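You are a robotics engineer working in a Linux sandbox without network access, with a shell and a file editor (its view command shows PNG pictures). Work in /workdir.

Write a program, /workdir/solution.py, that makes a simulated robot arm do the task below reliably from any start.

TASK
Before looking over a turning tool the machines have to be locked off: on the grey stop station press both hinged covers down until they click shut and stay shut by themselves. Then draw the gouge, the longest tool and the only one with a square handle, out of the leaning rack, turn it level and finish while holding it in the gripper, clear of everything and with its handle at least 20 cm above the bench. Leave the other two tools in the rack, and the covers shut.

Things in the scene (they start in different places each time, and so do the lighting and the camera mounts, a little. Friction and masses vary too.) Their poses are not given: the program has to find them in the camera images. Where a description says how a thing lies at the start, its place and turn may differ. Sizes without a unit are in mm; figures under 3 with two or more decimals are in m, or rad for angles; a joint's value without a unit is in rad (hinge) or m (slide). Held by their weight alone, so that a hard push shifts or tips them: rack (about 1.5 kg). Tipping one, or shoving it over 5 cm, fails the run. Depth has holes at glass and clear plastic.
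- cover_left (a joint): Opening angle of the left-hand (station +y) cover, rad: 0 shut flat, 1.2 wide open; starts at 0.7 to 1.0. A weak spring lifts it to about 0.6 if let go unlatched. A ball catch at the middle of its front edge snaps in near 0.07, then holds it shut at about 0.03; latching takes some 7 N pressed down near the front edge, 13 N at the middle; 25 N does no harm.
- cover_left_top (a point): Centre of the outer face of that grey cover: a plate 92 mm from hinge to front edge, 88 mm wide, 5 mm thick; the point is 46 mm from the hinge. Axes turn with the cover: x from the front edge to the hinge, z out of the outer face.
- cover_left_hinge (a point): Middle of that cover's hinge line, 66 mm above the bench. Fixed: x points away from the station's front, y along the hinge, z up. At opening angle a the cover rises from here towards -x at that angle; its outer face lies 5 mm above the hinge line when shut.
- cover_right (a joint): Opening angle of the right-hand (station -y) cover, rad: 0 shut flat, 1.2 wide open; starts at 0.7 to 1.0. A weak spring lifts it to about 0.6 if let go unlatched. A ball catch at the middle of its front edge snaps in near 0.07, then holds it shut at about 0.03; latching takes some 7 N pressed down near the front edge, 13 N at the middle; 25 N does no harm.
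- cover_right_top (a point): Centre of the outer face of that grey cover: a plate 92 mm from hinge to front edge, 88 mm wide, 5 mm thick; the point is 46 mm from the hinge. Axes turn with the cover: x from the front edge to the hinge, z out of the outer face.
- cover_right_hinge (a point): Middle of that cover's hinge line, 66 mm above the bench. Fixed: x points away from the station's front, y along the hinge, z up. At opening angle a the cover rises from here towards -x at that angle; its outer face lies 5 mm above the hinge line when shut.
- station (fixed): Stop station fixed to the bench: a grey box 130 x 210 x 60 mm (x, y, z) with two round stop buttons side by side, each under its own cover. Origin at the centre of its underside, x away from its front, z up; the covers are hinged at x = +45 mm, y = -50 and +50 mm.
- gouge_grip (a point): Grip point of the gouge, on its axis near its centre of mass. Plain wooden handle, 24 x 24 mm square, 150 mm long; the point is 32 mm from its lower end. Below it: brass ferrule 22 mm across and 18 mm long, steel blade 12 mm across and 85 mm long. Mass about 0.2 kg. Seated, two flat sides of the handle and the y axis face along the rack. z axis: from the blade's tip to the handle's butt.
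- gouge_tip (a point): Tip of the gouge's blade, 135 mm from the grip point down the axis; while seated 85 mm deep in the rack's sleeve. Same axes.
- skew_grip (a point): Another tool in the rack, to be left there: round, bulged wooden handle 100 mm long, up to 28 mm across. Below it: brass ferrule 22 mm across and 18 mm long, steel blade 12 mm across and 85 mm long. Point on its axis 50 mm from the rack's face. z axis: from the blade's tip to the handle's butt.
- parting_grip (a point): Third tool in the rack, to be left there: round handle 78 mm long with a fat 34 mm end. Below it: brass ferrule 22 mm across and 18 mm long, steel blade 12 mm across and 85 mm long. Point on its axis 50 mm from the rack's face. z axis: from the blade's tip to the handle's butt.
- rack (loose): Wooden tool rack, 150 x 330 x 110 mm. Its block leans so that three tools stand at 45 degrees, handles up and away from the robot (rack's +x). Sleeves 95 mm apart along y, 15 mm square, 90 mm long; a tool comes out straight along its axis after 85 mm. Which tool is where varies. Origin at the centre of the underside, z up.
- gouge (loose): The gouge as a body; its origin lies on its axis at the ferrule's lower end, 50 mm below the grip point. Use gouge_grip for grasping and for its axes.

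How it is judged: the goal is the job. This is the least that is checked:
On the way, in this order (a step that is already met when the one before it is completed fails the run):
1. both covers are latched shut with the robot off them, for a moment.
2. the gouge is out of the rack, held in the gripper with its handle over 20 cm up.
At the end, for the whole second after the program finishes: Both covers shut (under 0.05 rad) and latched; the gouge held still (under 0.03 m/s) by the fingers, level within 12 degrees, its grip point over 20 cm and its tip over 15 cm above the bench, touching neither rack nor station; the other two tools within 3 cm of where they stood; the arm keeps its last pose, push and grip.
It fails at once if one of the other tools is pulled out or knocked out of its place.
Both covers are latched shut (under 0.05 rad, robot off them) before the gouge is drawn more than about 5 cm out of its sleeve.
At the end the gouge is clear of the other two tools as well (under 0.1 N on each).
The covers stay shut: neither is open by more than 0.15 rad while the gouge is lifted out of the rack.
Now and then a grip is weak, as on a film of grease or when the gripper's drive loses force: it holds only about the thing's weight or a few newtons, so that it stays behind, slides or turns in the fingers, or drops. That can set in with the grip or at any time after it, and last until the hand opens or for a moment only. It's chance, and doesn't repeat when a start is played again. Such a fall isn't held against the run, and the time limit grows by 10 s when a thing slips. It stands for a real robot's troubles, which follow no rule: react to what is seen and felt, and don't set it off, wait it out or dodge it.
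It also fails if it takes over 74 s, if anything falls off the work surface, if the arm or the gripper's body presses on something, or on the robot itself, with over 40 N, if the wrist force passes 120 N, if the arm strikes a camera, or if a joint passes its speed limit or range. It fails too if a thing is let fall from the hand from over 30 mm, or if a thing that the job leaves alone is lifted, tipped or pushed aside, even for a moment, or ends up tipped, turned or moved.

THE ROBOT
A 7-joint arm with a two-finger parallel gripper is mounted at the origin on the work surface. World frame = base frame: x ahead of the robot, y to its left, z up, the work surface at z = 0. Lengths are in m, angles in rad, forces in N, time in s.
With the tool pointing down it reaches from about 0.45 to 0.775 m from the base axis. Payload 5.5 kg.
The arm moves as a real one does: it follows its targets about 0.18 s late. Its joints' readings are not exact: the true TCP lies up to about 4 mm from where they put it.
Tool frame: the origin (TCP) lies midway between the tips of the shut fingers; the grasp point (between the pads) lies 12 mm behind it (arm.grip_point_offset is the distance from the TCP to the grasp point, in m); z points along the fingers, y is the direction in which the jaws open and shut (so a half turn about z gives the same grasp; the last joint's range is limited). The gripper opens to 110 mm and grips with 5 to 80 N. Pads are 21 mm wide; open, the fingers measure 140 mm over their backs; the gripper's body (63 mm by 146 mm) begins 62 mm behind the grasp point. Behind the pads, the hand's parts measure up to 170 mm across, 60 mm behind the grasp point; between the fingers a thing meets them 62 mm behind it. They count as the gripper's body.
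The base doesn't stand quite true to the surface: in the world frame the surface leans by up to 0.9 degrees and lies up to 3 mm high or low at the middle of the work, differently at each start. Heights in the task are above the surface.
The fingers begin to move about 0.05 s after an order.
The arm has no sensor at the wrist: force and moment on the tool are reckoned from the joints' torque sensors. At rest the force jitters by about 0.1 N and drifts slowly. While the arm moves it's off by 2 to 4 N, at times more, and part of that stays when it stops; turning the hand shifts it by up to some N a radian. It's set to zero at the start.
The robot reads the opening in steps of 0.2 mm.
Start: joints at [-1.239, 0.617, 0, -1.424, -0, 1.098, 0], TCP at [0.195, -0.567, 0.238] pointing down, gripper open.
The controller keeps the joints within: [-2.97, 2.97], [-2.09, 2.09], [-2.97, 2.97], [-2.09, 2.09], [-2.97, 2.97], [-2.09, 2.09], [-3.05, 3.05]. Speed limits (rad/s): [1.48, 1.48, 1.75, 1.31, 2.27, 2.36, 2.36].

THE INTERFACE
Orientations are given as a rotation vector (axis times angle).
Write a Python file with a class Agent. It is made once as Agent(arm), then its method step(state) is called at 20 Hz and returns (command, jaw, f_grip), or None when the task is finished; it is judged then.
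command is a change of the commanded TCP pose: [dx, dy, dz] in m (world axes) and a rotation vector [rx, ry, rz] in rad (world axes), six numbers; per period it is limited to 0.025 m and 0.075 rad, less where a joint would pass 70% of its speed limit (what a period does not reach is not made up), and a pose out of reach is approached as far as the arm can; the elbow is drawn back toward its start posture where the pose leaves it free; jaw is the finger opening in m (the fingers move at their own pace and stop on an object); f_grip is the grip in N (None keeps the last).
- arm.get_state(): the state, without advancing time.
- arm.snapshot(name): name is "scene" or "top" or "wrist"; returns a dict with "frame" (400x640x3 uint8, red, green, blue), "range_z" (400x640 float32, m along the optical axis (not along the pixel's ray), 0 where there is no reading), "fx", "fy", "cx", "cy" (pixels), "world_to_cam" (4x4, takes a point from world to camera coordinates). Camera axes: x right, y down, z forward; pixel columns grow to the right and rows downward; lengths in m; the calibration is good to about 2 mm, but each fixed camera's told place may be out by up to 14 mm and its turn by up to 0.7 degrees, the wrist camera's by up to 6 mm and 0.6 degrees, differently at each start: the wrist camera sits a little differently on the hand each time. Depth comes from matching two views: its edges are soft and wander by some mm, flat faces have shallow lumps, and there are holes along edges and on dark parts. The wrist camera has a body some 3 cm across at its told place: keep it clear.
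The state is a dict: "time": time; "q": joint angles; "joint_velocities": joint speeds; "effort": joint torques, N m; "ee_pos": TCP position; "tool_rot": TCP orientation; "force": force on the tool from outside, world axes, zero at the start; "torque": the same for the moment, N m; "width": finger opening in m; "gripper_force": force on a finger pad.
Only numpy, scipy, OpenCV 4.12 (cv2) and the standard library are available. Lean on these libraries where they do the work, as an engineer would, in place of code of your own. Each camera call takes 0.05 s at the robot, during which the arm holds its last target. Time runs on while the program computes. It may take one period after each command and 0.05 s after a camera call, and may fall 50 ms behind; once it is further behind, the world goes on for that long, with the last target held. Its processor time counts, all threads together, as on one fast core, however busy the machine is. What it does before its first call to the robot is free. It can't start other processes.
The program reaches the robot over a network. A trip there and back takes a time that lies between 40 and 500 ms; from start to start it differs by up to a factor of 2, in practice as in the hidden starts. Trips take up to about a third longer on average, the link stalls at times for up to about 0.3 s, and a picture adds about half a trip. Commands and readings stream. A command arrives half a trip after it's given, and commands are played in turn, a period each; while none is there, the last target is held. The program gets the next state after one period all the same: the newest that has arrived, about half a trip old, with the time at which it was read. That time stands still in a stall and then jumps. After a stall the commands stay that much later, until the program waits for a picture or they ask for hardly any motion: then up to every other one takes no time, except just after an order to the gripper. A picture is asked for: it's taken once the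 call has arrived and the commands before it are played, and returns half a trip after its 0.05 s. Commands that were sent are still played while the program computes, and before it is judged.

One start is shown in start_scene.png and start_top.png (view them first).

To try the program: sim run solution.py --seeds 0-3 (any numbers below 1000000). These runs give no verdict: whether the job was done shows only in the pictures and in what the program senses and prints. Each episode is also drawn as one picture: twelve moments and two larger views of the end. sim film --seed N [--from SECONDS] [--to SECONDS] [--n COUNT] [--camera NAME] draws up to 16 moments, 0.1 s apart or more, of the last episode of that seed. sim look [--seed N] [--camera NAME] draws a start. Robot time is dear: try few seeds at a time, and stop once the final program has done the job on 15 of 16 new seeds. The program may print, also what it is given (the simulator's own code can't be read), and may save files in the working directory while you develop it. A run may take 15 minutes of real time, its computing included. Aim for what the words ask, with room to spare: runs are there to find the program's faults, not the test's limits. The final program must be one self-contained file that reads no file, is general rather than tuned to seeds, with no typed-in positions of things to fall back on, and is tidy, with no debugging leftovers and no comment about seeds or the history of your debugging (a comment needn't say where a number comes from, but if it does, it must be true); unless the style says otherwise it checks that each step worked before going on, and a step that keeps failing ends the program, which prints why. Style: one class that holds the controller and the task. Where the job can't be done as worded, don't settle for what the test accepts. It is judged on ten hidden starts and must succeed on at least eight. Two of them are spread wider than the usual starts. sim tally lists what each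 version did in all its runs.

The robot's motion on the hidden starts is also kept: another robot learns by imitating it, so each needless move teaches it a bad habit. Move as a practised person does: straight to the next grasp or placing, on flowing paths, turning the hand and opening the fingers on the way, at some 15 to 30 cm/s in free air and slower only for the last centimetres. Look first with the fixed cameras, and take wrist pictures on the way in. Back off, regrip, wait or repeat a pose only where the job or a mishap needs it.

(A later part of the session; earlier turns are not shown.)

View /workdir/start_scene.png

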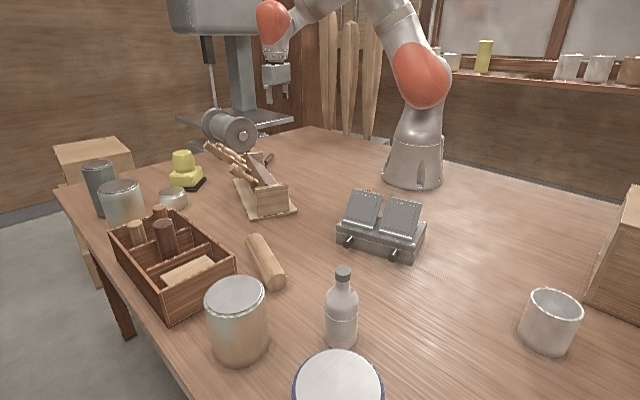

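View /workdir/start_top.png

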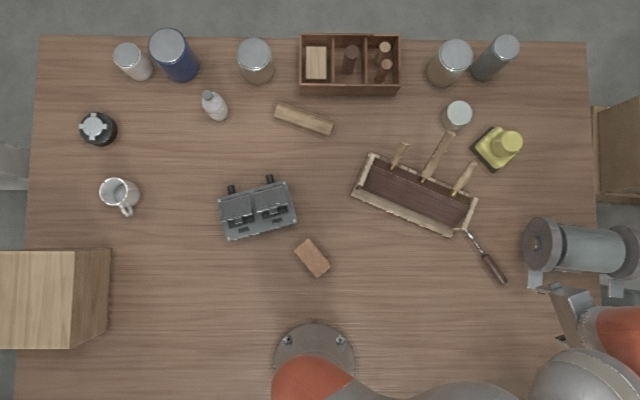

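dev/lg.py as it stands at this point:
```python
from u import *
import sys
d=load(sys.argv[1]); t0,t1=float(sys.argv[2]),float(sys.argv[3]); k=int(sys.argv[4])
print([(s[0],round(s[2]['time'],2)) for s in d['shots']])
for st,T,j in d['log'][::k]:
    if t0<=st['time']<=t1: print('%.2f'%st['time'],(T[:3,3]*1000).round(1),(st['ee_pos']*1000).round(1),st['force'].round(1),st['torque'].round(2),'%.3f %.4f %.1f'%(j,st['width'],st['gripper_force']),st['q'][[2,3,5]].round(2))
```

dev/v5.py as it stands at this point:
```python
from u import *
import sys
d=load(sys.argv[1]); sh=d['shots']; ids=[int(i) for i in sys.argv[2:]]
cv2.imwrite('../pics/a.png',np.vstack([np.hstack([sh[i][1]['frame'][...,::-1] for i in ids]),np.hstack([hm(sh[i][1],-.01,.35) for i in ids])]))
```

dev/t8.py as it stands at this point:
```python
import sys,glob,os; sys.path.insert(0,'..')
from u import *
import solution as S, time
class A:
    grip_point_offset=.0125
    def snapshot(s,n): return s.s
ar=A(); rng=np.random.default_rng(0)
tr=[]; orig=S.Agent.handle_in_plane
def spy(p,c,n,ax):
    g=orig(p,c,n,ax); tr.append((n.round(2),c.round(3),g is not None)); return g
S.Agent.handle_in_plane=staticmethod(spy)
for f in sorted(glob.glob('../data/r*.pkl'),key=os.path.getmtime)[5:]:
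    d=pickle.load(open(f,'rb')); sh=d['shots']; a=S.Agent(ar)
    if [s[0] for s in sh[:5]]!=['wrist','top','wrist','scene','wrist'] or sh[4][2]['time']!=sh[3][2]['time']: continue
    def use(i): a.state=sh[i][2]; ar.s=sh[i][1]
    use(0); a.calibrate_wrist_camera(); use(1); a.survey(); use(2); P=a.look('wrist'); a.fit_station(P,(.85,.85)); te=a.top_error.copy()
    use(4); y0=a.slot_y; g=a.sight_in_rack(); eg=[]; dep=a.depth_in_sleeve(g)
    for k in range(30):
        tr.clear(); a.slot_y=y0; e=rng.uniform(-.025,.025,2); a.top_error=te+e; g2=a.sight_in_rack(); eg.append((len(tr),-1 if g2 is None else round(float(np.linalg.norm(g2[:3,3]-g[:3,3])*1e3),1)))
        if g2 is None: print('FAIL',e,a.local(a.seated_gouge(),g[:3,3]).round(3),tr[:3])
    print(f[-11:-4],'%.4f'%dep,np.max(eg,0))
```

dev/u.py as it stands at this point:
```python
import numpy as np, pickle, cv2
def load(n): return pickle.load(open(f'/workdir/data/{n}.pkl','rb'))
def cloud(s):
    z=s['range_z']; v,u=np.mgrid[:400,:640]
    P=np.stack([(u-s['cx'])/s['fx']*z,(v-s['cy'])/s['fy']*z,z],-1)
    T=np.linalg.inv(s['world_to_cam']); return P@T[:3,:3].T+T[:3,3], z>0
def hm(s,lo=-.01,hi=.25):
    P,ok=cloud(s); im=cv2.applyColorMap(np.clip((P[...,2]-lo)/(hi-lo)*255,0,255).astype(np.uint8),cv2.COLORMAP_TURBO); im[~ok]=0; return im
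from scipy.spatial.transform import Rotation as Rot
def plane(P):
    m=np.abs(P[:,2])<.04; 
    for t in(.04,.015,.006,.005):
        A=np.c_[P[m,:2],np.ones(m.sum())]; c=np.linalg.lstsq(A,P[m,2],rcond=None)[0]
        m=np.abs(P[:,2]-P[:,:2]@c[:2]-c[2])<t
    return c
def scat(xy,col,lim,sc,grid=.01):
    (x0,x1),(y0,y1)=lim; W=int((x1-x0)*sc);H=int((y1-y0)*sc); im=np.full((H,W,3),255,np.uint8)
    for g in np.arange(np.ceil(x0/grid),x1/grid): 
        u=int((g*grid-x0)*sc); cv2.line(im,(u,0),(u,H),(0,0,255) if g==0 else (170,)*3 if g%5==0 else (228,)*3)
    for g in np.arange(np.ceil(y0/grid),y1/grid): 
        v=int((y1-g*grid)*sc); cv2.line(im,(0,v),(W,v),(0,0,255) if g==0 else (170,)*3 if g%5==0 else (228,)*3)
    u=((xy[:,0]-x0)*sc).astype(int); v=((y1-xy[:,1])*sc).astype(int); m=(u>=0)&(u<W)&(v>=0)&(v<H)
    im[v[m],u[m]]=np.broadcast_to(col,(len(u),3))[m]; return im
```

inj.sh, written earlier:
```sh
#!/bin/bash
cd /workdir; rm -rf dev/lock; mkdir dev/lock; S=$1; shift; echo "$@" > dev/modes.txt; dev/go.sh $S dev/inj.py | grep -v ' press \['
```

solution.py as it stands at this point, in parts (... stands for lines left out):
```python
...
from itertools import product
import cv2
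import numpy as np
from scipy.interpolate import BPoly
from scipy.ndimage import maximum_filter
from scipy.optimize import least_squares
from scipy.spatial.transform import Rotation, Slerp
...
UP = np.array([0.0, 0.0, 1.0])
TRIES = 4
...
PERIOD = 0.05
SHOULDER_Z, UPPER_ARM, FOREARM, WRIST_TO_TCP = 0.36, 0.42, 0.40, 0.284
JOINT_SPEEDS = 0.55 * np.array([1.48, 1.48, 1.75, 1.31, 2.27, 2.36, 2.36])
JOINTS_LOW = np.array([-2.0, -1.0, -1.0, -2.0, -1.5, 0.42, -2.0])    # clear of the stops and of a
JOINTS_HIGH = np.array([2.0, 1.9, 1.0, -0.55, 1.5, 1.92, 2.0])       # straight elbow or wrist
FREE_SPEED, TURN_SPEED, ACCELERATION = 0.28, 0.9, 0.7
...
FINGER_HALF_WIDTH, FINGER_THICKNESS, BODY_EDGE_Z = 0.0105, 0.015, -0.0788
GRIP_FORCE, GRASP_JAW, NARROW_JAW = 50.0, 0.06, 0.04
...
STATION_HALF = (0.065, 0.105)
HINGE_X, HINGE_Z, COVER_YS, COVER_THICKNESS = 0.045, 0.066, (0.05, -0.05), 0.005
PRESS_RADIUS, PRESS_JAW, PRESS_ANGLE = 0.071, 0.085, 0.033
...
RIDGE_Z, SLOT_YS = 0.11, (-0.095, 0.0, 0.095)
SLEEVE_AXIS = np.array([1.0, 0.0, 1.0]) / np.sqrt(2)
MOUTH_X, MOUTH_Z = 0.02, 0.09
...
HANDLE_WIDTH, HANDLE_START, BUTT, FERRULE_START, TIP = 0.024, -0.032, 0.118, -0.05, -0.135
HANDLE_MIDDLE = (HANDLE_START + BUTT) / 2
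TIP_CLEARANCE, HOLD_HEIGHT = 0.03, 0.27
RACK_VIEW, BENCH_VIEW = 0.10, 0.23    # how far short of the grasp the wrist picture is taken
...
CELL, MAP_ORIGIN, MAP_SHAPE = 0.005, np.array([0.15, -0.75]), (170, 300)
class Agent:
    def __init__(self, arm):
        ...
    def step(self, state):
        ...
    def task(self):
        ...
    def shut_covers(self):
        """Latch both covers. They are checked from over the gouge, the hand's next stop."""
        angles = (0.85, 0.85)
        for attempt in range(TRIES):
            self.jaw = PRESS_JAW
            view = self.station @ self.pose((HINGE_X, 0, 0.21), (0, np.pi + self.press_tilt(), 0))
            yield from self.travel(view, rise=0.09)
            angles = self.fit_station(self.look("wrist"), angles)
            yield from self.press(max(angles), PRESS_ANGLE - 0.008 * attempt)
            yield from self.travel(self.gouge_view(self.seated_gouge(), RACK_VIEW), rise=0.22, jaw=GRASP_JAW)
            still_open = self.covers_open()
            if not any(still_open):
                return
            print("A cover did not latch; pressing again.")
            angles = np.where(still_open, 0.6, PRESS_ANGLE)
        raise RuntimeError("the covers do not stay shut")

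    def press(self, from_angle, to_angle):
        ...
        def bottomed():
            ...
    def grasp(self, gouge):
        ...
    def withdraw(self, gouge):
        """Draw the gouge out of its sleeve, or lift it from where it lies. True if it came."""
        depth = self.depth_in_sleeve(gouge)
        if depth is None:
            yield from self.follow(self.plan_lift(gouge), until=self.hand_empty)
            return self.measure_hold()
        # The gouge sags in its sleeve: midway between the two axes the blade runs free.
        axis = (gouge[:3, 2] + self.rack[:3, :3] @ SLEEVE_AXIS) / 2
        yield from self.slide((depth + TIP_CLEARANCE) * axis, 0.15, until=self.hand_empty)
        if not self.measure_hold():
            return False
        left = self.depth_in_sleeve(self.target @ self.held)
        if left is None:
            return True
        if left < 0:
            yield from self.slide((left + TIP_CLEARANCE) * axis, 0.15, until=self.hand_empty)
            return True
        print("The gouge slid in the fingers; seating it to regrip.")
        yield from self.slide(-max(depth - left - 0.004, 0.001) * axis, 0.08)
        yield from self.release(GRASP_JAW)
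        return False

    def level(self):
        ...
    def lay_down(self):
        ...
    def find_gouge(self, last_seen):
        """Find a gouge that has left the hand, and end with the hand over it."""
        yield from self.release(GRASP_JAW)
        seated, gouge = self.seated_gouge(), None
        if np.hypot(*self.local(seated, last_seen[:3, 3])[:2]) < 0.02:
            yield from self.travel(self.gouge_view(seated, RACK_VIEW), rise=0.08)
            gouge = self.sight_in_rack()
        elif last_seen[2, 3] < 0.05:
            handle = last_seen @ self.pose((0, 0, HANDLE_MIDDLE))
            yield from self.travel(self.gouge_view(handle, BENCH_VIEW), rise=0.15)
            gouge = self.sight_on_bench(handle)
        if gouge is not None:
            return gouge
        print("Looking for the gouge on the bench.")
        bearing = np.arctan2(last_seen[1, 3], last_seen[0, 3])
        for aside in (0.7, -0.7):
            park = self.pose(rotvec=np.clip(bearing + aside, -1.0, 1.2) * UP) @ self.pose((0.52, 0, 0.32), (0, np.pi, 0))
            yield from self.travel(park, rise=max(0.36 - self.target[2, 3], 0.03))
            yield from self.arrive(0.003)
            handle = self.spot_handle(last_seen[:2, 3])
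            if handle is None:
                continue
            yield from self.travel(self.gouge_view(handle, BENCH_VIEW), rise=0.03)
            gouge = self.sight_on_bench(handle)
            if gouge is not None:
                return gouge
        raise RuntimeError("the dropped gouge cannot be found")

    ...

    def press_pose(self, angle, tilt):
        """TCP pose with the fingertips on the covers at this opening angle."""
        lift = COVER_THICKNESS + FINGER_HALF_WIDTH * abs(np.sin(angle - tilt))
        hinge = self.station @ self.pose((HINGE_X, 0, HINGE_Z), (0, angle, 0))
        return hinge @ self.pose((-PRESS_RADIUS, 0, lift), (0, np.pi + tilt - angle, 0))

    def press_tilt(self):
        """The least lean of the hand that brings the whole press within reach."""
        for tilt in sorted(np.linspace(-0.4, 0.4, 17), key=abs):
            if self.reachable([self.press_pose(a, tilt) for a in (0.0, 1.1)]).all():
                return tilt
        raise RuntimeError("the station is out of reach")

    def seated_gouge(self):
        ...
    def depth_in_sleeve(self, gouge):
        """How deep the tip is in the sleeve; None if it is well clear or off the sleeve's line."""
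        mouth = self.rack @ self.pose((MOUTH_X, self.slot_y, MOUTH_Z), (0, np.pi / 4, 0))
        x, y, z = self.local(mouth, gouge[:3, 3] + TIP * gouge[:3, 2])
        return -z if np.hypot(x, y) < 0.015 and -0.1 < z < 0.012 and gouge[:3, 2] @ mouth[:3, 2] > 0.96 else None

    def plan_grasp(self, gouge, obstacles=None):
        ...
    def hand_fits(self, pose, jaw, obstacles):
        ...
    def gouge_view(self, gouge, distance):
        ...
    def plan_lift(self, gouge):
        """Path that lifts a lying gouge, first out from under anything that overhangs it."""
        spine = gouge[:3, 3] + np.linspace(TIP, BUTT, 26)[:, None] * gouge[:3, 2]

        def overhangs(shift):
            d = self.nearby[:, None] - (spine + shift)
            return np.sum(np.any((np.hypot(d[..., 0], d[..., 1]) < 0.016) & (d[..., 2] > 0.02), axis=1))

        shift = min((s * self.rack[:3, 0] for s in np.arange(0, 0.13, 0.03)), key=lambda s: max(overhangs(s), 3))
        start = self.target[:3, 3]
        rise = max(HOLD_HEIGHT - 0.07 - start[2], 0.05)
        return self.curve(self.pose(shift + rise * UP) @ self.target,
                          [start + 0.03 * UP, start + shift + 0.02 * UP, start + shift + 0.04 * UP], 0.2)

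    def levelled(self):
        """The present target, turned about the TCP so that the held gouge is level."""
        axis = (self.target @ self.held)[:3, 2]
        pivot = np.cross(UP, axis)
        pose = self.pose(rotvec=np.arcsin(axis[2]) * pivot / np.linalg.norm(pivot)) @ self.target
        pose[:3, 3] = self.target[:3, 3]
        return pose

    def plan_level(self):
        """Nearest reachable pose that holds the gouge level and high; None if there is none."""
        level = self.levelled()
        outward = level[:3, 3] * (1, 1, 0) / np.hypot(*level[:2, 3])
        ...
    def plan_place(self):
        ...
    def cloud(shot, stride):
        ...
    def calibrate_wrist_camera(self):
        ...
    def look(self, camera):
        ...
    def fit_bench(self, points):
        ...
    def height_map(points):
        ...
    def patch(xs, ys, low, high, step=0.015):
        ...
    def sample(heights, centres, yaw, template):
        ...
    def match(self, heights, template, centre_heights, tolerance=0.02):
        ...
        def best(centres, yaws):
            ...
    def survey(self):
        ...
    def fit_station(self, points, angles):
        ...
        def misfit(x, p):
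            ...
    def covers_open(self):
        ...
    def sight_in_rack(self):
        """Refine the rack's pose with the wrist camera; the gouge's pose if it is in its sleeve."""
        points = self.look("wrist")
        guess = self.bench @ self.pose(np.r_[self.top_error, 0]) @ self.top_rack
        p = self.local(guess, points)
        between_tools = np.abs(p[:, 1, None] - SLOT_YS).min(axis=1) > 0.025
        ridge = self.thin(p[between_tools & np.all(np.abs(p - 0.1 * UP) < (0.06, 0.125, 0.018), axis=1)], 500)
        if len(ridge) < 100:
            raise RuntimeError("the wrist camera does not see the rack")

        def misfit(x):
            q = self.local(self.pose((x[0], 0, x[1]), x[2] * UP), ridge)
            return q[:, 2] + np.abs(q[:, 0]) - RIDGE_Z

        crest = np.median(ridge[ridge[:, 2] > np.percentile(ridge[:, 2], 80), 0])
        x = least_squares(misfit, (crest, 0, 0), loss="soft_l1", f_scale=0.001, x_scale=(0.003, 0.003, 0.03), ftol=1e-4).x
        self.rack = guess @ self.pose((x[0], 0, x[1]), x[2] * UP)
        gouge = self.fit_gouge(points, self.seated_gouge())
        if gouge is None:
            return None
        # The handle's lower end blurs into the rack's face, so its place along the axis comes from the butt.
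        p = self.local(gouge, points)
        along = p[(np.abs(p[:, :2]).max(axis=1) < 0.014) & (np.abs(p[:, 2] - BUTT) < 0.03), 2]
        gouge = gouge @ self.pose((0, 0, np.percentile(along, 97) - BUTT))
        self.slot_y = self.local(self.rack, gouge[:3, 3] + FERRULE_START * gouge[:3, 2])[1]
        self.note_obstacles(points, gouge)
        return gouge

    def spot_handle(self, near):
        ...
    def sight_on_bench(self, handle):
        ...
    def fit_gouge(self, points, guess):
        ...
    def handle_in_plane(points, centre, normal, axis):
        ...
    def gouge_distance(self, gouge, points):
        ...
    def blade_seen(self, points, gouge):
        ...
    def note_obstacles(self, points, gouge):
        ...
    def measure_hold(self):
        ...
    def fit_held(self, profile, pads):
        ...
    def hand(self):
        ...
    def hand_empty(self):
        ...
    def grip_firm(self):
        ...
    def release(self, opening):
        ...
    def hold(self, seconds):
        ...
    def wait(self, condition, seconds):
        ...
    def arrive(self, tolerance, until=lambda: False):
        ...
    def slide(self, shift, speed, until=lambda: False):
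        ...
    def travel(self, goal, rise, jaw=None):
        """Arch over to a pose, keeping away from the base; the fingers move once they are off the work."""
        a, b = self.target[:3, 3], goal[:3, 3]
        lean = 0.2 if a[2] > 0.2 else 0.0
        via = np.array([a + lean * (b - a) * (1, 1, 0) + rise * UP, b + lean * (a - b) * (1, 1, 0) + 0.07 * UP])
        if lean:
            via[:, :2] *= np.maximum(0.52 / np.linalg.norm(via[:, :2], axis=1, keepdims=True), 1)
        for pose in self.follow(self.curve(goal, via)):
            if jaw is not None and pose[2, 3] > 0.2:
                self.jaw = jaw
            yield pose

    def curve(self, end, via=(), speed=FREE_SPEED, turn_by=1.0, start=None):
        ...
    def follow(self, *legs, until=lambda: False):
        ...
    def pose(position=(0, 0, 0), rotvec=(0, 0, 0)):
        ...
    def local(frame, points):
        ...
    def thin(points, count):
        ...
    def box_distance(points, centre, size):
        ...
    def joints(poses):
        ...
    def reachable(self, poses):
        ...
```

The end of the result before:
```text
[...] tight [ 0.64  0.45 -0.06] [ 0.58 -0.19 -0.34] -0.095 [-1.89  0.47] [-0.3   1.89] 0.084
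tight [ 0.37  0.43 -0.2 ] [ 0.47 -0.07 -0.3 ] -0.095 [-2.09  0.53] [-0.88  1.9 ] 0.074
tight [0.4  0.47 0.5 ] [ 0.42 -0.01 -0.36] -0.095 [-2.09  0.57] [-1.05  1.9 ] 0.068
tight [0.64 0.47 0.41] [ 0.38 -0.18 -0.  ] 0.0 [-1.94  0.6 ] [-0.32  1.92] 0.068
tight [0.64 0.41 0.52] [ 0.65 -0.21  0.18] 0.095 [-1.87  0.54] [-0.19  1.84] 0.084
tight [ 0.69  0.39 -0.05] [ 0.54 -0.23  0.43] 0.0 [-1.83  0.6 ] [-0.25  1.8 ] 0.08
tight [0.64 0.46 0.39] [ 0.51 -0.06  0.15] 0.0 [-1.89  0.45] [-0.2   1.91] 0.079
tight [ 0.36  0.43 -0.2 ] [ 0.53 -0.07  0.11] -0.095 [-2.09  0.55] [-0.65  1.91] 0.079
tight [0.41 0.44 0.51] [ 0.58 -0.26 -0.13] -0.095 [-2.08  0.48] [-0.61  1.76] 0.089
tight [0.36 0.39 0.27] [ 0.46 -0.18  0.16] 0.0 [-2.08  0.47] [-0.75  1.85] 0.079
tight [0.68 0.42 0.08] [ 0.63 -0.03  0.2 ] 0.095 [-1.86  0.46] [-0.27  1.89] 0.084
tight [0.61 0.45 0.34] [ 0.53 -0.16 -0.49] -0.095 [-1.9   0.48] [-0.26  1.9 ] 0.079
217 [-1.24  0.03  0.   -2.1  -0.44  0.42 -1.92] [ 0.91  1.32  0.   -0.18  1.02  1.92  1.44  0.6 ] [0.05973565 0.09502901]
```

```bash
cd /workdir; export OPENBLAS_NUM_THREADS=1; python3 - <<'E'
s=open('solution.py').read()
def R(a,b):
    global s
    assert s.count(a)==1,a
    s=s.replace(a,b)
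R('''            view = self.station @ self.pose((HINGE_X, 0, 0.21), (0, np.pi + self.press_tilt(), 0))
            yield from self.travel(view, rise=0.09)
''','''            yield from self.travel(self.station_view(self.press_tilt()), rise=0.09)
''')
R('''    def press_tilt(self):''','''    def station_view(self, tilt):
        return self.station @ self.pose((HINGE_X, 0, 0.21), (0, np.pi + tilt, 0))

    def press_tilt(self):''')
R("self.reachable([self.press_pose(a, tilt) for a in (0.0, 1.1)])","self.reachable([self.station_view(tilt), self.press_pose(0.0, tilt)])")
R('''        lean = 0.2 if a[2] > 0.2 else 0.0
        via = np.array([a + lean * (b - a) * (1, 1, 0) + rise * UP, b + lean * (a - b) * (1, 1, 0) + 0.07 * UP])
        if lean:
            via[:, :2] *= np.maximum(0.52 / np.linalg.norm(via[:, :2], axis=1, keepdims=True), 1)
''','''        via = np.array([a + rise * UP, b + 0.07 * UP])
        if a[2] > 0.2:    # already above the things on the bench, so there is no need to go straight up first
            via[:, :2] += np.outer((0.2, -0.2), (b - a)[:2])
            sweep = np.arctan2(b[1], b[0]) - np.arctan2(a[1], a[0])
            via[:, :2] *= np.maximum(0.42 / np.cos(0.4 * sweep) / np.linalg.norm(via[:, :2], axis=1, keepdims=True), 1)
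''')
open('solution.py','w').write(s)
E
cd dev; python3 t9.py; cd ..; dev/inj.sh 30-33 level,1,200,weak draw,1,60,0.03 level,24,30,0.04 draw,15,19,0.04
```

```text
217 [-1.24  0.15  0.   -2.04 -0.44  0.42 -1.92] [ 0.91  1.21  0.   -0.55  1.02  1.92  1.48  0.6 ] [0.05973565 0.09502901]
seed 30: ran (24.78 s, 0.38 s of it while the program computed)
  peaks (forces smoothed over 0.04 s; joint_speed as a share of its limit): {'wrist_N': 23.91, 'joint_speed': 0.54}
  printed:
    MODE level,24,30,0.04
    9.61 gouge [ 0.499 -0.174  0.126] [ 0.73 -0.03  0.68] depth 0.0847774739899183
    11.32 grasped [ 0.      0.     -0.0125] ang -124.4 w 0.0237 f 50 [-2.1 -1.8  0.5] [-0.33  0.61 -0.04 -1.86  0.15  0.55 -0.45]
    12.32 hold True [-0.0001  0.     -0.0123] ang -124.5 world [ 0.581 -0.177  0.206] pitch 43.1 w 0.0237 f 50
    The gouge is not in the hand.
    13.93 hold False [-0.0001  0.     -0.0123] ang -124.5 world [ 0.562 -0.169  0.27 ] pitch -0.0 w 0.0392 f 0
    13.93 find [ 0.562 -0.169  0.27 ]
    Looking for the gouge on the bench.
    16.54 spot (array([ 0.609, -0.165,  0.044]), array([ 0.93,  0.06, -0.37]))
    18.79 gouge [ 0.568 -0.164  0.06 ] [ 0.91 -0.02 -0.4 ] depth None
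    21.07 grasped [-0.      0.     -0.0125] ang -90.0 w 0.0237 f 50 [ 1.5 -0.7  3.1] [-0.2   1.11 -0.07 -1.1  -0.04  1.34 -0.21]
    22.12 hold True [ 0.0001  0.     -0.0103] ang -87.8 world [ 0.567 -0.164  0.209] pitch -26.0 w 0.0237 f 50
    23.28 hold True [ 0.0001  0.     -0.0102] ang -88.0 world [ 0.562 -0.164  0.27 ] pitch 0.2 w 0.0237 f 50
    Done: the covers are latched and the gouge is held level.
    log r758762
seed 31: ran (25.61 s, 0.4 s of it while the program computed)
  peaks (forces smoothed over 0.04 s; joint_speed as a share of its limit): {'wrist_N': 28.24, 'joint_speed': 0.53}
  printed:
    MODE level,1,200,weak
    9.39 gouge [ 0.578 -0.253  0.126] [ 0.73 -0.08  0.68] depth 0.08467172004900238
    11.19 grasped [ 0.      0.     -0.0125] ang -118.6 w 0.0237 f 50 [-3.9  0.7  0.9] [-0.45  0.74 -0.   -1.6   0.16  0.57 -0.47]
    12.20 hold True [-0.0003  0.     -0.012 ] ang -118.9 world [ 0.661 -0.262  0.206] pitch 42.9 w 0.0237 f 50
    13.88 hold True [-0.0003  0.     -0.0119] ang -118.8 world [ 0.585 -0.23   0.27 ] pitch -0.1 w 0.0240 f 5
    The hold is not secure; laying the gouge down to regrip.
    18.19 find [ 0.546 -0.074  0.028]
    19.64 gouge [ 0.546 -0.074  0.012] [ 0.99 -0.11  0.01] depth None
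    21.87 grasped [ 0.      0.0001 -0.0074] ang -90.0 w 0.0237 f 50 [-7.1  2.5 14.4] [-0.12  0.9  -0.01 -1.66 -0.01  0.58 -0.01]
    23.17 hold True [ 0.      0.     -0.0063] ang -90.1 world [ 0.546 -0.074  0.206] pitch 0.5 w 0.0237 f 50
    24.17 hold True [ 0.      0.     -0.0063] ang -90.1 world [ 0.546 -0.074  0.27 ] pitch 0.0 w 0.0237 f 50
    Done: the covers are latched and the gouge is held level.
    log r744550
seed 32: ran (24.16 s, 0.38 s of it while the program computed)
  peaks (forces smoothed over 0.04 s; joint_speed as a share of its limit): {'wrist_N': 31.45, 'joint_speed': 0.52}
  printed:
    MODE draw,1,60,0.03
    9.27 gouge [ 0.626 -0.269  0.127] [ 0.73 -0.09  0.67] depth 0.08446144722551494
    11.17 grasped [ 0.      0.     -0.0125] ang -112.9 w 0.0237 f 50 [-2.3 -0.9  6. ] [-0.49  0.8   0.06 -1.52  0.13  0.51 -0.43]
    12.17 hold True [0.0925 0.     0.0288] ang -112.8 world [ 0.635 -0.27   0.136] pitch 42.3 w 0.0301 f 0
    The gouge slid in the fingers; seating it to regrip.
    12.89 find [ 0.628 -0.269  0.13 ]
    13.93 gouge [ 0.626 -0.268  0.127] [ 0.73 -0.09  0.67] depth 0.08406639163103259
    15.49 grasped [-0.      0.     -0.0125] ang -112.9 w 0.0237 f 50 [-1.6 -2.4  2.7] [-0.49  0.8   0.07 -1.52  0.1   0.51 -0.41]
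    16.50 hold True [0.0928 0.     0.0288] ang -112.8 world [ 0.635 -0.269  0.136] pitch 42.2 w 0.0242 f 5
    The gouge slid in the fingers; seating it to regrip.
    17.22 find [ 0.629 -0.268  0.131]
    18.27 gouge [ 0.626 -0.268  0.127] [ 0.73 -0.09  0.67] depth 0.08419965856967197
    19.83 grasped [ 0.     -0.     -0.0125] ang -112.9 w 0.0240 f 50 [-1.5 -4.8  1.5] [-0.5   0.8   0.08 -1.52  0.11  0.51 -0.42]
    20.83 hold True [-0.0002  0.     -0.0121] ang -113.2 world [ 0.708 -0.277  0.206] pitch 42.6 w 0.0237 f 50
    22.65 hold True [-0.0002  0.     -0.0121] ang -112.9 world [ 0.615 -0.238  0.27 ] pitch -0.2 w 0.0237 f 50
    Done: the covers are latched and the gouge is held level.
    log r044796
seed 33: ran (19.04 s, 0.28 s of it while the program computed)
  peaks (forces smoothed over 0.04 s; joint_speed as a share of its limit): {'wrist_N': 28.05, 'joint_speed': 0.54}
  printed:
    MODE draw,15,19,0.04
    9.10 gouge [ 0.594 -0.135  0.123] [ 0.75 -0.02  0.66] depth 0.0840272647826656
    10.88 grasped [-0.      0.     -0.0125] ang -118.6 w 0.0237 f 50 [-1.8 -0.3  2.9] [-0.26  0.71  0.02 -1.67  0.07  0.54 -0.27]
    11.89 hold True [0.0301 0.     0.0258] ang -105.3 world [ 0.657 -0.137  0.157] pitch 28.1 w 0.0395 f 0
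    The gouge is not in the hand.
    12.09 hold False [0.0301 0.     0.0258] ang -105.3 world [ 0.657 -0.137  0.158] pitch 28.1 w 0.0070 f 0
    12.09 find [ 0.657 -0.137  0.158]
    13.49 gouge [ 0.625 -0.131  0.128] [0.87 0.04 0.49] depth None
    15.04 grasped [ 0.     -0.     -0.0125] ang -101.5 w 0.0237 f 50 [-1.7 -6.4 -0. ] [-0.16  0.72 -0.04 -1.66 -0.03  0.43 -0.16]
    16.05 hold True [-0.0001  0.     -0.0121] ang -101.9 world [ 0.715 -0.134  0.21 ] pitch 29.7 w 0.0237 f 50
    17.55 hold True [-0.0001  0.     -0.0121] ang -101.8 world [ 0.702 -0.13   0.27 ] pitch -0.2 w 0.0237 f 50
    Done: the covers are latched and the gouge is held level.
    log r742712
seed 30 drawn, picture: /workdir/pics/film_38_30.png
seed 31 drawn, picture: /workdir/pics/film_38_31.png
seed 32 drawn, picture: /workdir/pics/film_38_32.png
seed 33 drawn, picture: /workdir/pics/film_38_33.png
4 run
```

```bash
cd /workdir/dev; python3 lg.py r044796 15.3 17.3 2 | cut -c1-125; python3 lg.py r742712 11.3 16.2 3 | cut -c1-125; python3 v5.py r742712 4 6 7; cd ..; sim film --seed 33 --from 11.4 --to 16.4 --n 12
```

View /workdir/pics/a.png

```text
[('wrist', 0.0), ('top', 0.0), ('wrist', 4.5), ('scene', 9.27), ('wrist', 9.27), ('wrist', 12.17), ('wrist', 13.93), ('wrist'
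15.35 [ 630.4 -268.6  115.7] [ 630.  -268.5  116.7] [0.6 1.1 0.5] [ 0.14  0.56 -0.16] 0.000 0.0585 0.0 [ 0.07 -1.52  0.51]
15.44 [ 630.4 -268.6  115.7] [ 630.3 -268.6  116.1] [0.4 0.9 0.9] [ 0.15  0.57 -0.13] 0.000 0.0308 0.0 [ 0.07 -1.52  0.51]
15.55 [ 632.9 -268.9  118. ] [ 630.3 -269.   115.9] [-2.5 -1.8  4.2] [-0.62  0.93 -0.11] 0.000 0.0237 49.9 [ 0.07 -1.52  0.51
15.64 [ 640.  -269.7  124.9] [ 630.4 -269.   115.9] [-3.2 -1.6  4.8] [-0.59  1.02 -0.11] 0.000 0.0237 49.9 [ 0.07 -1.52  0.51
15.75 [ 650.4 -270.9  134.9] [ 631.1 -268.9  116.4] [-0.8 -1.  -0.8] [-0.35  0.71 -0.18] 0.000 0.0242 5.8 [ 0.07 -1.52  0.51]
15.85 [ 660.9 -272.2  145. ] [ 634.3 -269.3  119.5] [-0.8 -0.9 -1.3] [-0.35  0.65 -0.23] 0.000 0.0242 5.2 [ 0.07 -1.5   0.52]
15.95 [ 671.4 -273.4  155.1] [ 641.3 -270.1  126. ] [ 0.3 -0.1 -0.3] [-0.15  0.68 -0.22] 0.000 0.0242 5.2 [ 0.06 -1.48  0.54]
16.05 [ 681.8 -274.6  165.2] [ 650.5 -271.1  134.8] [ 0.2  0.2 -0.7] [-0.09  0.58 -0.13] 0.000 0.0242 5.2 [ 0.06 -1.45  0.57]
16.15 [ 692.3 -275.8  175.3] [ 660.5 -272.3  144.4] [ 0.1 -0.2 -1.2] [-0.07  0.5   0.03] 0.000 0.0242 5.2 [ 0.06 -1.41  0.61]
16.24 [ 702.7 -277.   185.3] [ 670.  -273.3  153.5] [ 0.9  0.8 -0. ] [ 0.09  0.59 -0.07] 0.000 0.0242 5.2 [ 0.05 -1.37  0.64]
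16.35 [ 709.8 -277.8  192.2] [ 681.4 -274.6  164.4] [ 0.5  2.1 -0.2] [ 0.15  0.57 -0.15] 0.000 0.0242 5.2 [ 0.05 -1.32  0.68]
16.45 [ 712.3 -278.1  194.5] [ 691.8 -275.8  174.5] [1.4 1.2 0.4] [ 0.18  0.57 -0.06] 0.000 0.0242 5.2 [ 0.04 -1.28  0.71]
16.71 [ 710.3 -277.9  192.7] [ 709.7 -277.8  191.9] [1.6 1.4 0.5] [ 0.17  0.53 -0.06] 0.000 0.0240 5.2 [ 0.04 -1.2   0.78]
16.82 [ 706.7 -277.5  189.2] [ 711.4 -278.   193.6] [1.4 0.9 0.7] [ 0.2   0.58 -0.02] 0.000 0.0240 5.2 [ 0.04 -1.19  0.78]
16.92 [ 706.2 -277.4  188.7] [ 711.3 -278.   193.6] [2.3 0.9 1.7] [ 0.22  0.41 -0.03] 0.060 0.0240 5.2 [ 0.04 -1.19  0.78]
17.02 [ 706.2 -277.4  188.7] [ 709.3 -277.7  191.6] [2.2 0.7 1.4] [ 0.2   0.5  -0.06] 0.060 0.0240 5.2 [ 0.04 -1.2   0.78]
17.12 [ 706.2 -277.4  188.7] [ 707.5 -277.6  189.9] [2.  0.4 0.6] [ 0.13  0.55 -0.2 ] 0.060 0.0411 0.0 [ 0.04 -1.21  0.77]
17.22 [ 706.2 -277.4  190.5] [ 706.6 -277.5  189.1] [ 1.9 -0.1  0.7] [ 0.11  0.54 -0.11] 0.060 0.0576 0.0 [ 0.04 -1.21  0.77]
[('wrist', 0.0), ('top', 0.0), ('wrist', 4.48), ('scene', 9.1), ('wrist', 9.1), ('wrist', 11.89), ('wrist', 13.49), ('wrist',
11.44 [ 649.4 -137.   159.6] [ 619.  -136.1  131.1] [-2.5 -1.4 -4.3] [-0.1   0.53  0.08] 0.000 0.0237 50.0 [ 0.01 -1.59  0.62
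11.59 [ 665.5 -137.5  174.5] [ 634.7 -136.6  145.5] [-1.9 -1.5 -3.8] [-0.09  0.49  0.07] 0.000 0.0237 50.0 [ 0.01 -1.53  0.67
11.74 [ 678.  -137.9  186.1] [ 650.7 -137.1  160.4] [-2.4 -2.1 -0.9] [-0.08  0.36  0.09] 0.000 0.0287 0.0 [ 0.01 -1.47  0.72]
11.89 [ 680.5 -138.   190. ] [ 666.3 -137.6  174.9] [-2.5 -2.   0.2] [-0.04  0.34  0.11] 0.000 0.0395 0.0 [ 0.01 -1.41  0.77]
12.19 [ 680.5 -138.   190. ] [ 679.6 -138.   187.6] [-2.1 -1.6 -1.2] [-0.08  0.37  0.09] 0.060 0.0009 0.0 [ 0.01 -1.35  0.82]
12.33 [ 680.5 -138.   190. ] [ 680.3 -138.   189.3] [-2.6 -1.9 -1. ] [-0.08  0.37  0.11] 0.060 0.0362 0.0 [ 0.01 -1.35  0.83]
12.48 [ 680.4 -138.   193.6] [ 680.4 -138.   189.8] [-2.4 -1.8 -1.2] [-0.08  0.37  0.09] 0.060 0.0590 0.0 [ 0.01 -1.35  0.83]
12.64 [ 678.3 -137.9  210.7] [ 680.4 -138.   190.5] [-2.5 -1.7 -1.9] [-0.09  0.39  0.1 ] 0.060 0.0599 0.0 [ 0.01 -1.34  0.83]
12.79 [ 664.6 -137.4  239.8] [ 679.9 -138.   196.9] [-2.2 -2.2 -1.9] [-0.06  0.37  0.09] 0.060 0.0599 0.0 [ 0.01 -1.34  0.84]
12.94 [ 633.7 -136.3  258.2] [ 675.7 -137.8  215.2] [-0.5 -1.6 -1.7] [-0.05  0.31  0.07] 0.060 0.0599 0.0 [ 0.01 -1.34  0.87]
13.09 [ 605.8 -135.3  250.2] [ 658.9 -137.3  241. ] [ 0.7 -2.   1.1] [-0.05  0.25  0.02] 0.060 0.0599 0.0 [ 0.01 -1.39  0.89]
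13.24 [ 593.2 -134.9  226.4] [ 631.9 -136.5  253.7] [-1.3 -2.8  1.1] [-0.09  0.33  0.03] 0.060 0.0599 0.0 [ 0.01 -1.47  0.87]
13.39 [ 592.1 -134.9  214.8] [ 607.6 -135.6  244.3] [-2.5 -2.8  0.5] [-0.05  0.45  0.02] 0.060 0.0599 0.0 [ 0.01 -1.57  0.82]
13.69 [ 593.4 -134.2  210.1] [ 592.8 -134.9  216.5] [-0.9 -2.  -2.2] [-0.07  0.38  0.02] 0.060 0.0599 0.0 [ 0.02 -1.64  0.74]
13.85 [ 600.2 -131.4  195.1] [ 592.4 -134.7  213.3] [-0.5 -2.8 -1.4] [-0.1   0.36 -0.01] 0.060 0.0599 0.0 [ 0.02 -1.64  0.73]
13.99 [ 610.6 -128.9  169.6] [ 594.8 -133.9  207.7] [-1.1 -2.4 -0.2] [-0.1   0.36  0.02] 0.060 0.0599 0.0 [ 0.01 -1.65  0.71]
14.14 [ 619.9 -129.3  144.1] [ 601.6 -131.9  191.9] [-2.4 -2.4  1.8] [0.05 0.43 0.07] 0.060 0.0599 0.0 [-0.01 -1.67  0.62]
14.29 [ 624.5 -130.5  130.3] [ 611.1 -129.7  168.2] [-1.  -2.2 -0.1] [0.12 0.47 0.03] 0.060 0.0599 0.0 [-0.03 -1.69  0.53]
14.45 [ 628.1 -131.7  119.2] [ 619.5 -129.7  145. ] [-1.4 -1.7 -1.3] [0.1  0.49 0.06] 0.060 0.0599 0.0 [-0.04 -1.69  0.48]
14.59 [ 629.1 -132.   115.9] [ 624.2 -130.6  131.2] [-1.4 -1.2 -0.3] [0.12 0.49 0.05] 0.060 0.0599 0.0 [-0.04 -1.68  0.45]
14.74 [ 629.1 -132.   115.9] [ 627.5 -131.6  120.7] [-1.  -1.3 -0.9] [0.12 0.49 0.05] 0.000 0.0599 0.0 [-0.04 -1.67  0.44]
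14.89 [ 629.1 -132.   115.9] [ 628.8 -131.9  116.9] [-1.6 -0.7 -1. ] [0.08 0.49 0.06] 0.000 0.0569 0.0 [-0.04 -1.66  0.43]
15.04 [ 629.2 -132.1  117.2] [ 629.1 -132.3  116.2] [-1.7 -6.4 -0. ] [-1.11  0.57  0.05] 0.000 0.0237 50.1 [-0.04 -1.66  0.43
15.19 [ 635.5 -132.3  127.1] [ 629.1 -132.5  116.1] [-2.  -5.8  0.1] [-1.06  0.65  0.05] 0.000 0.0237 50.0 [-0.04 -1.66  0.43
15.33 [ 660.  -133.2  136.8] [ 629.3 -132.3  118.2] [ -1.8  -1.1 -10.4] [0.16 0.36 0.11] 0.000 0.0237 50.0 [-0.04 -1.66  0.44
15.49 [ 688.2 -134.2  144.5] [ 639.5 -132.4  127.3] [-2.9 -1.8 -4.7] [0.13 0.73 0.02] 0.000 0.0237 50.0 [-0.04 -1.63  0.47]
15.65 [ 712.3 -135.   160.2] [ 663.5 -133.4  136.6] [-2.6 -2.1 -3.1] [0.11 0.76 0.07] 0.000 0.0237 50.0 [-0.04 -1.54  0.53]
15.79 [ 718.9 -135.3  185.5] [ 688.5 -134.3  145.4] [-2.2 -1.8 -3.5] [0.13 0.72 0.1 ] 0.000 0.0237 50.0 [-0.04 -1.45  0.59]
15.95 [ 719.1 -135.3  197.3] [ 709.8 -135.   164. ] [-0.6 -0.3 -3.6] [0.15 0.62 0.09] 0.000 0.0237 50.0 [-0.04 -1.37  0.66]
picture: /workdir/pics/part_0_33.png
```

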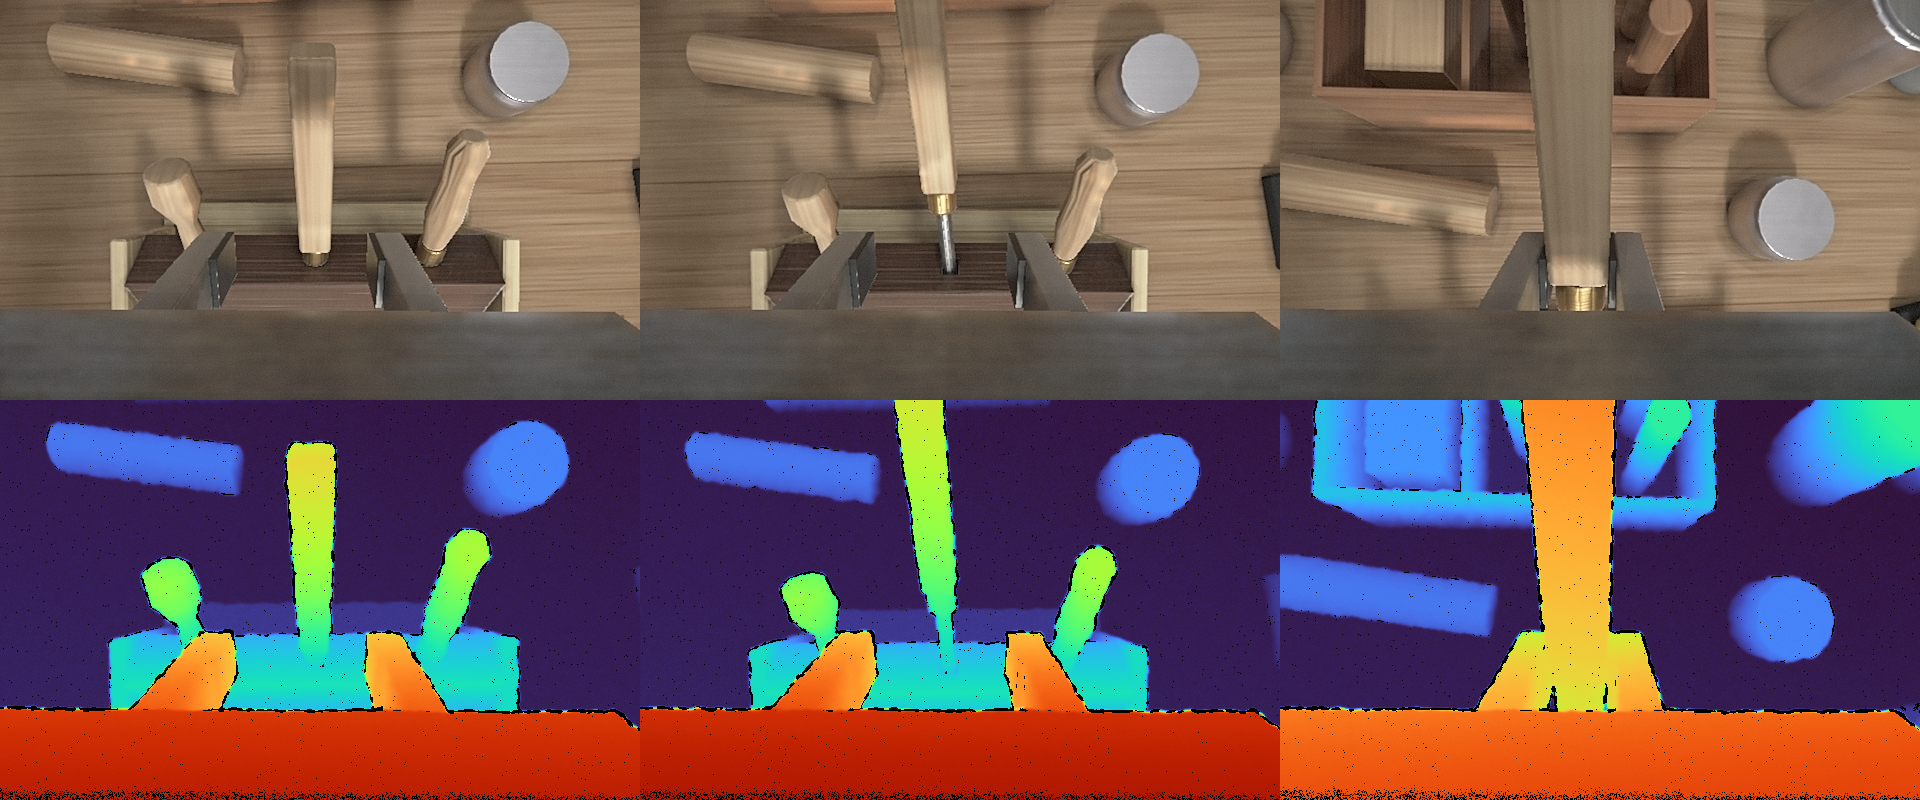

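```bash
cd /workdir; export OPENBLAS_NUM_THREADS=1; python3 - <<'E'
s=open('solution.py').read()
def R(a,b):
    global s
    assert s.count(a)==1,a
    s=s.replace(a,b)
i=s.index("        # The handle's lower end blurs"); j=s.index("        self.slot_y = self.local(self.rack, gouge")
s=s[:i]+'''        # Seated, the handle's lower end blurs into the rack's face; part drawn, the butt may be out of sight.
        x, y, z = self.local(gouge, points).T
        if self.local(self.seated_gouge(), gouge[:3, 3])[2] < 0.015:
            shift = np.percentile(z[(np.maximum(np.abs(x), np.abs(y)) < 0.014) & (np.abs(z - BUTT) < 0.03)], 97) - BUTT
        else:
            edges = (np.abs(x + HANDLE_WIDTH / 2) < 0.002) & (np.abs(np.abs(y) - 0.009) < 0.003)
            shift = np.percentile(z[edges & (z > HANDLE_START - 0.012)], 0.5) - HANDLE_START
        gouge = gouge @ self.pose((0, 0, shift))
'''+s[j:]
R("> 0.96 else None","> 0.92 else None")
R('''        yield from self.slide((depth + TIP_CLEARANCE) * axis, 0.15, until=self.hand_empty)
        if not self.measure_hold():
            return False
        left = self.depth_in_sleeve(self.target @ self.held)
        if left is None:
            return True
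        if left < 0:
''','''        start = self.target[:3, 3]

        def weak_in_sleeve():
            return not self.grip_firm() and np.linalg.norm(self.target[:3, 3] - start) < depth - 0.035

        yield from self.slide((depth + TIP_CLEARANCE) * axis, 0.15, until=lambda: self.hand_empty() or weak_in_sleeve())
        if weak_in_sleeve():
            print("The grip went weak; leaving the gouge in its sleeve to regrip.")
            return False
        if not self.measure_hold():
            return False
        drawn = self.target @ self.held
        left = self.depth_in_sleeve(drawn)
        if left is None:
            return True
        if left < 0 or drawn[:3, 2] @ gouge[:3, 2] < np.cos(0.06):    # out already, or too askew to push back
''')
R("self.gouge_view(seated, RACK_VIEW), rise=0.08","self.gouge_view(seated, RACK_VIEW), rise=0.04")
R("b + 0.07 * UP]","b + min(rise, 0.07) * UP]")
R("the gouge's pose if it is in its sleeve.","the gouge's pose if it is in or at its sleeve.")
open('solution.py','w').write(s)
E
cd dev; sed -i 's/range(30)/range(4)/' t8.py; python3 t8.py | awk '{print $2,$4}' | tr '\n' ';'; cat > t10.py <<'E'
import sys; sys.path.insert(0,'..')
from u import *
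import solution as S
class A:
    grip_point_offset=.0125
    def snapshot(s,n): return s.s
for n in ('r742712','r874219'):
    ar=A(); sh=load(n)['shots']; a=S.Agent(ar)
    def use(i): a.state=sh[i][2]; ar.s=sh[i][1]
    use(0); a.calibrate_wrist_camera(); use(1); a.survey(); use(2); a.fit_station(a.look('wrist'),(.85,.85)); use(4); g=a.sight_in_rack(); use(6); g=a.sight_in_rack(); print(g[:3,3],a.depth_in_sleeve(g))
E
python3 t10.py; cd ..; dev/inj.sh 33-35 draw,15,19,0.04 draw,3,60,weak draw,13,18,0.04
```

```text
0.0852 0.2];0.0836 0.1];0.0843 0.1];0.0831 0.1];0.0843 0.1];0.0841 0.1];0.0853 0.2];0.0847 0.1];0.0851 0.2];0.0849 0.1];0.0848 0.1];0.0837 0.1];0.0839 0.2];0.0832 0.1];0.0846 0.2];0.0841 0.1];0.0841 0.1];0.0840 0.2];0.0846 0.1];0.0845 0.1];0.0840 0.1];0.0847 0.1];0.0848 0.1];0.0845 0.1];[ 0.65489385 -0.12953455  0.14438106] 0.021023036522394737
[ 0.58352405 -0.05791171  0.12821186] 0.07607465129866148
seed 33: ran (18.77 s, 0.23 s of it while the program computed)
  peaks (forces smoothed over 0.04 s; joint_speed as a share of its limit): {'wrist_N': 27.96, 'joint_speed': 0.54}
  printed:
    MODE draw,15,19,0.04
    9.15 gouge [ 0.594 -0.135  0.123] [ 0.75 -0.03  0.66] depth 0.08407180459194777
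    10.93 grasped [-0.      0.     -0.0125] ang -118.6 w 0.0237 f 50 [-1.7 -0.6  2.3] [-0.26  0.71  0.02 -1.67  0.08  0.54 -0.29]
    11.94 hold True [0.0308 0.     0.0256] ang -105.0 world [ 0.656 -0.137  0.157] pitch 27.9 w 0.0395 f 0
    The gouge is not in the hand.
    12.14 hold False [0.0308 0.     0.0256] ang -105.0 world [ 0.656 -0.137  0.158] pitch 27.9 w 0.0070 f 0
    12.14 find [ 0.656 -0.137  0.158]
    13.39 gouge [ 0.654 -0.131  0.144] [0.87 0.02 0.49] depth 0.021706436969438598
    14.99 grasped [-0.      0.     -0.0125] ang -101.5 w 0.0237 f 50 [-1.1  0.9  0.6] [-0.19  0.74 -0.01 -1.56  0.01  0.52 -0.2 ]
    15.59 hold True [-0.0001  0.     -0.0122] ang -101.7 world [ 0.696 -0.131  0.175] pitch 29.6 w 0.0237 f 50
    17.30 hold True [-0.0001  0.     -0.0122] ang -101.5 world [ 0.702 -0.131  0.27 ] pitch -0.2 w 0.0237 f 50
    Done: the covers are latched and the gouge is held level.
    log r187537
seed 34: ran (19.02 s, 0.33 s of it while the program computed)
  peaks (forces smoothed over 0.04 s; joint_speed as a share of its limit): {'wrist_N': 27.02, 'joint_speed': 0.54}
  printed:
    MODE draw,3,60,weak
    9.88 gouge [ 0.481 -0.218  0.122] [ 0.75 -0.05  0.66] depth 0.08439830045823359
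    11.62 grasped [ 0.      0.     -0.0125] ang -118.6 w 0.0237 f 50 [-1.1  0.1  5.7] [-0.49  0.59  0.01 -1.91  0.23  0.44 -0.61]
    The grip went weak; leaving the gouge in its sleeve to regrip.
    11.82 find [ 0.491 -0.219  0.132]
    12.97 gouge [ 0.485 -0.22   0.125] [ 0.75 -0.05  0.66] depth 0.08004147998097096
    14.55 grasped [ 0.      0.     -0.0125] ang -118.6 w 0.0240 f 50 [3.2 6.6 5. ] [-0.53  0.6   0.05 -1.89  0.19  0.46 -0.6 ]
    15.50 hold True [-0.0003  0.     -0.0119] ang -118.6 world [ 0.565 -0.225  0.2  ] pitch 41.5 w 0.0237 f 50
    17.38 hold True [-0.0004  0.     -0.0117] ang -118.7 world [ 0.574 -0.225  0.27 ] pitch 0.1 w 0.0237 f 50
    Done: the covers are latched and the gouge is held level.
    log r186273
seed 35: ran (14.15 s, 0.17 s of it while the program computed)
  peaks (forces smoothed over 0.04 s; joint_speed as a share of its limit): {'wrist_N': 29.32, 'joint_speed': 0.53}
  printed:
    MODE draw,13,18,0.04
    7.79 gouge [ 0.62  -0.152  0.124] [0.74 0.11 0.67] depth 0.08439139823250111
    9.51 grasped [-0.      0.     -0.0125] ang -112.9 w 0.0237 f 50 [-1.4 -0.6  3.5] [-0.42  0.75  0.16 -1.64  0.11  0.47 -0.57]
    10.51 hold True [0.0444 0.     0.02  ] ang -106.7 world [ 0.672 -0.144  0.157] pitch 35.7 w 0.0399 f 0
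    12.64 hold True [0.0461 0.     0.0215] ang -107.4 world [ 0.626 -0.129  0.269] pitch 0.7 w 0.0233 f 50
    Done: the covers are latched and the gouge is held level.
    log r174134
seed 33 drawn, picture: /workdir/pics/film_41_33.png
seed 34 drawn, picture: /workdir/pics/film_41_34.png
seed 35 drawn, picture: /workdir/pics/film_41_35.png
3 run
```

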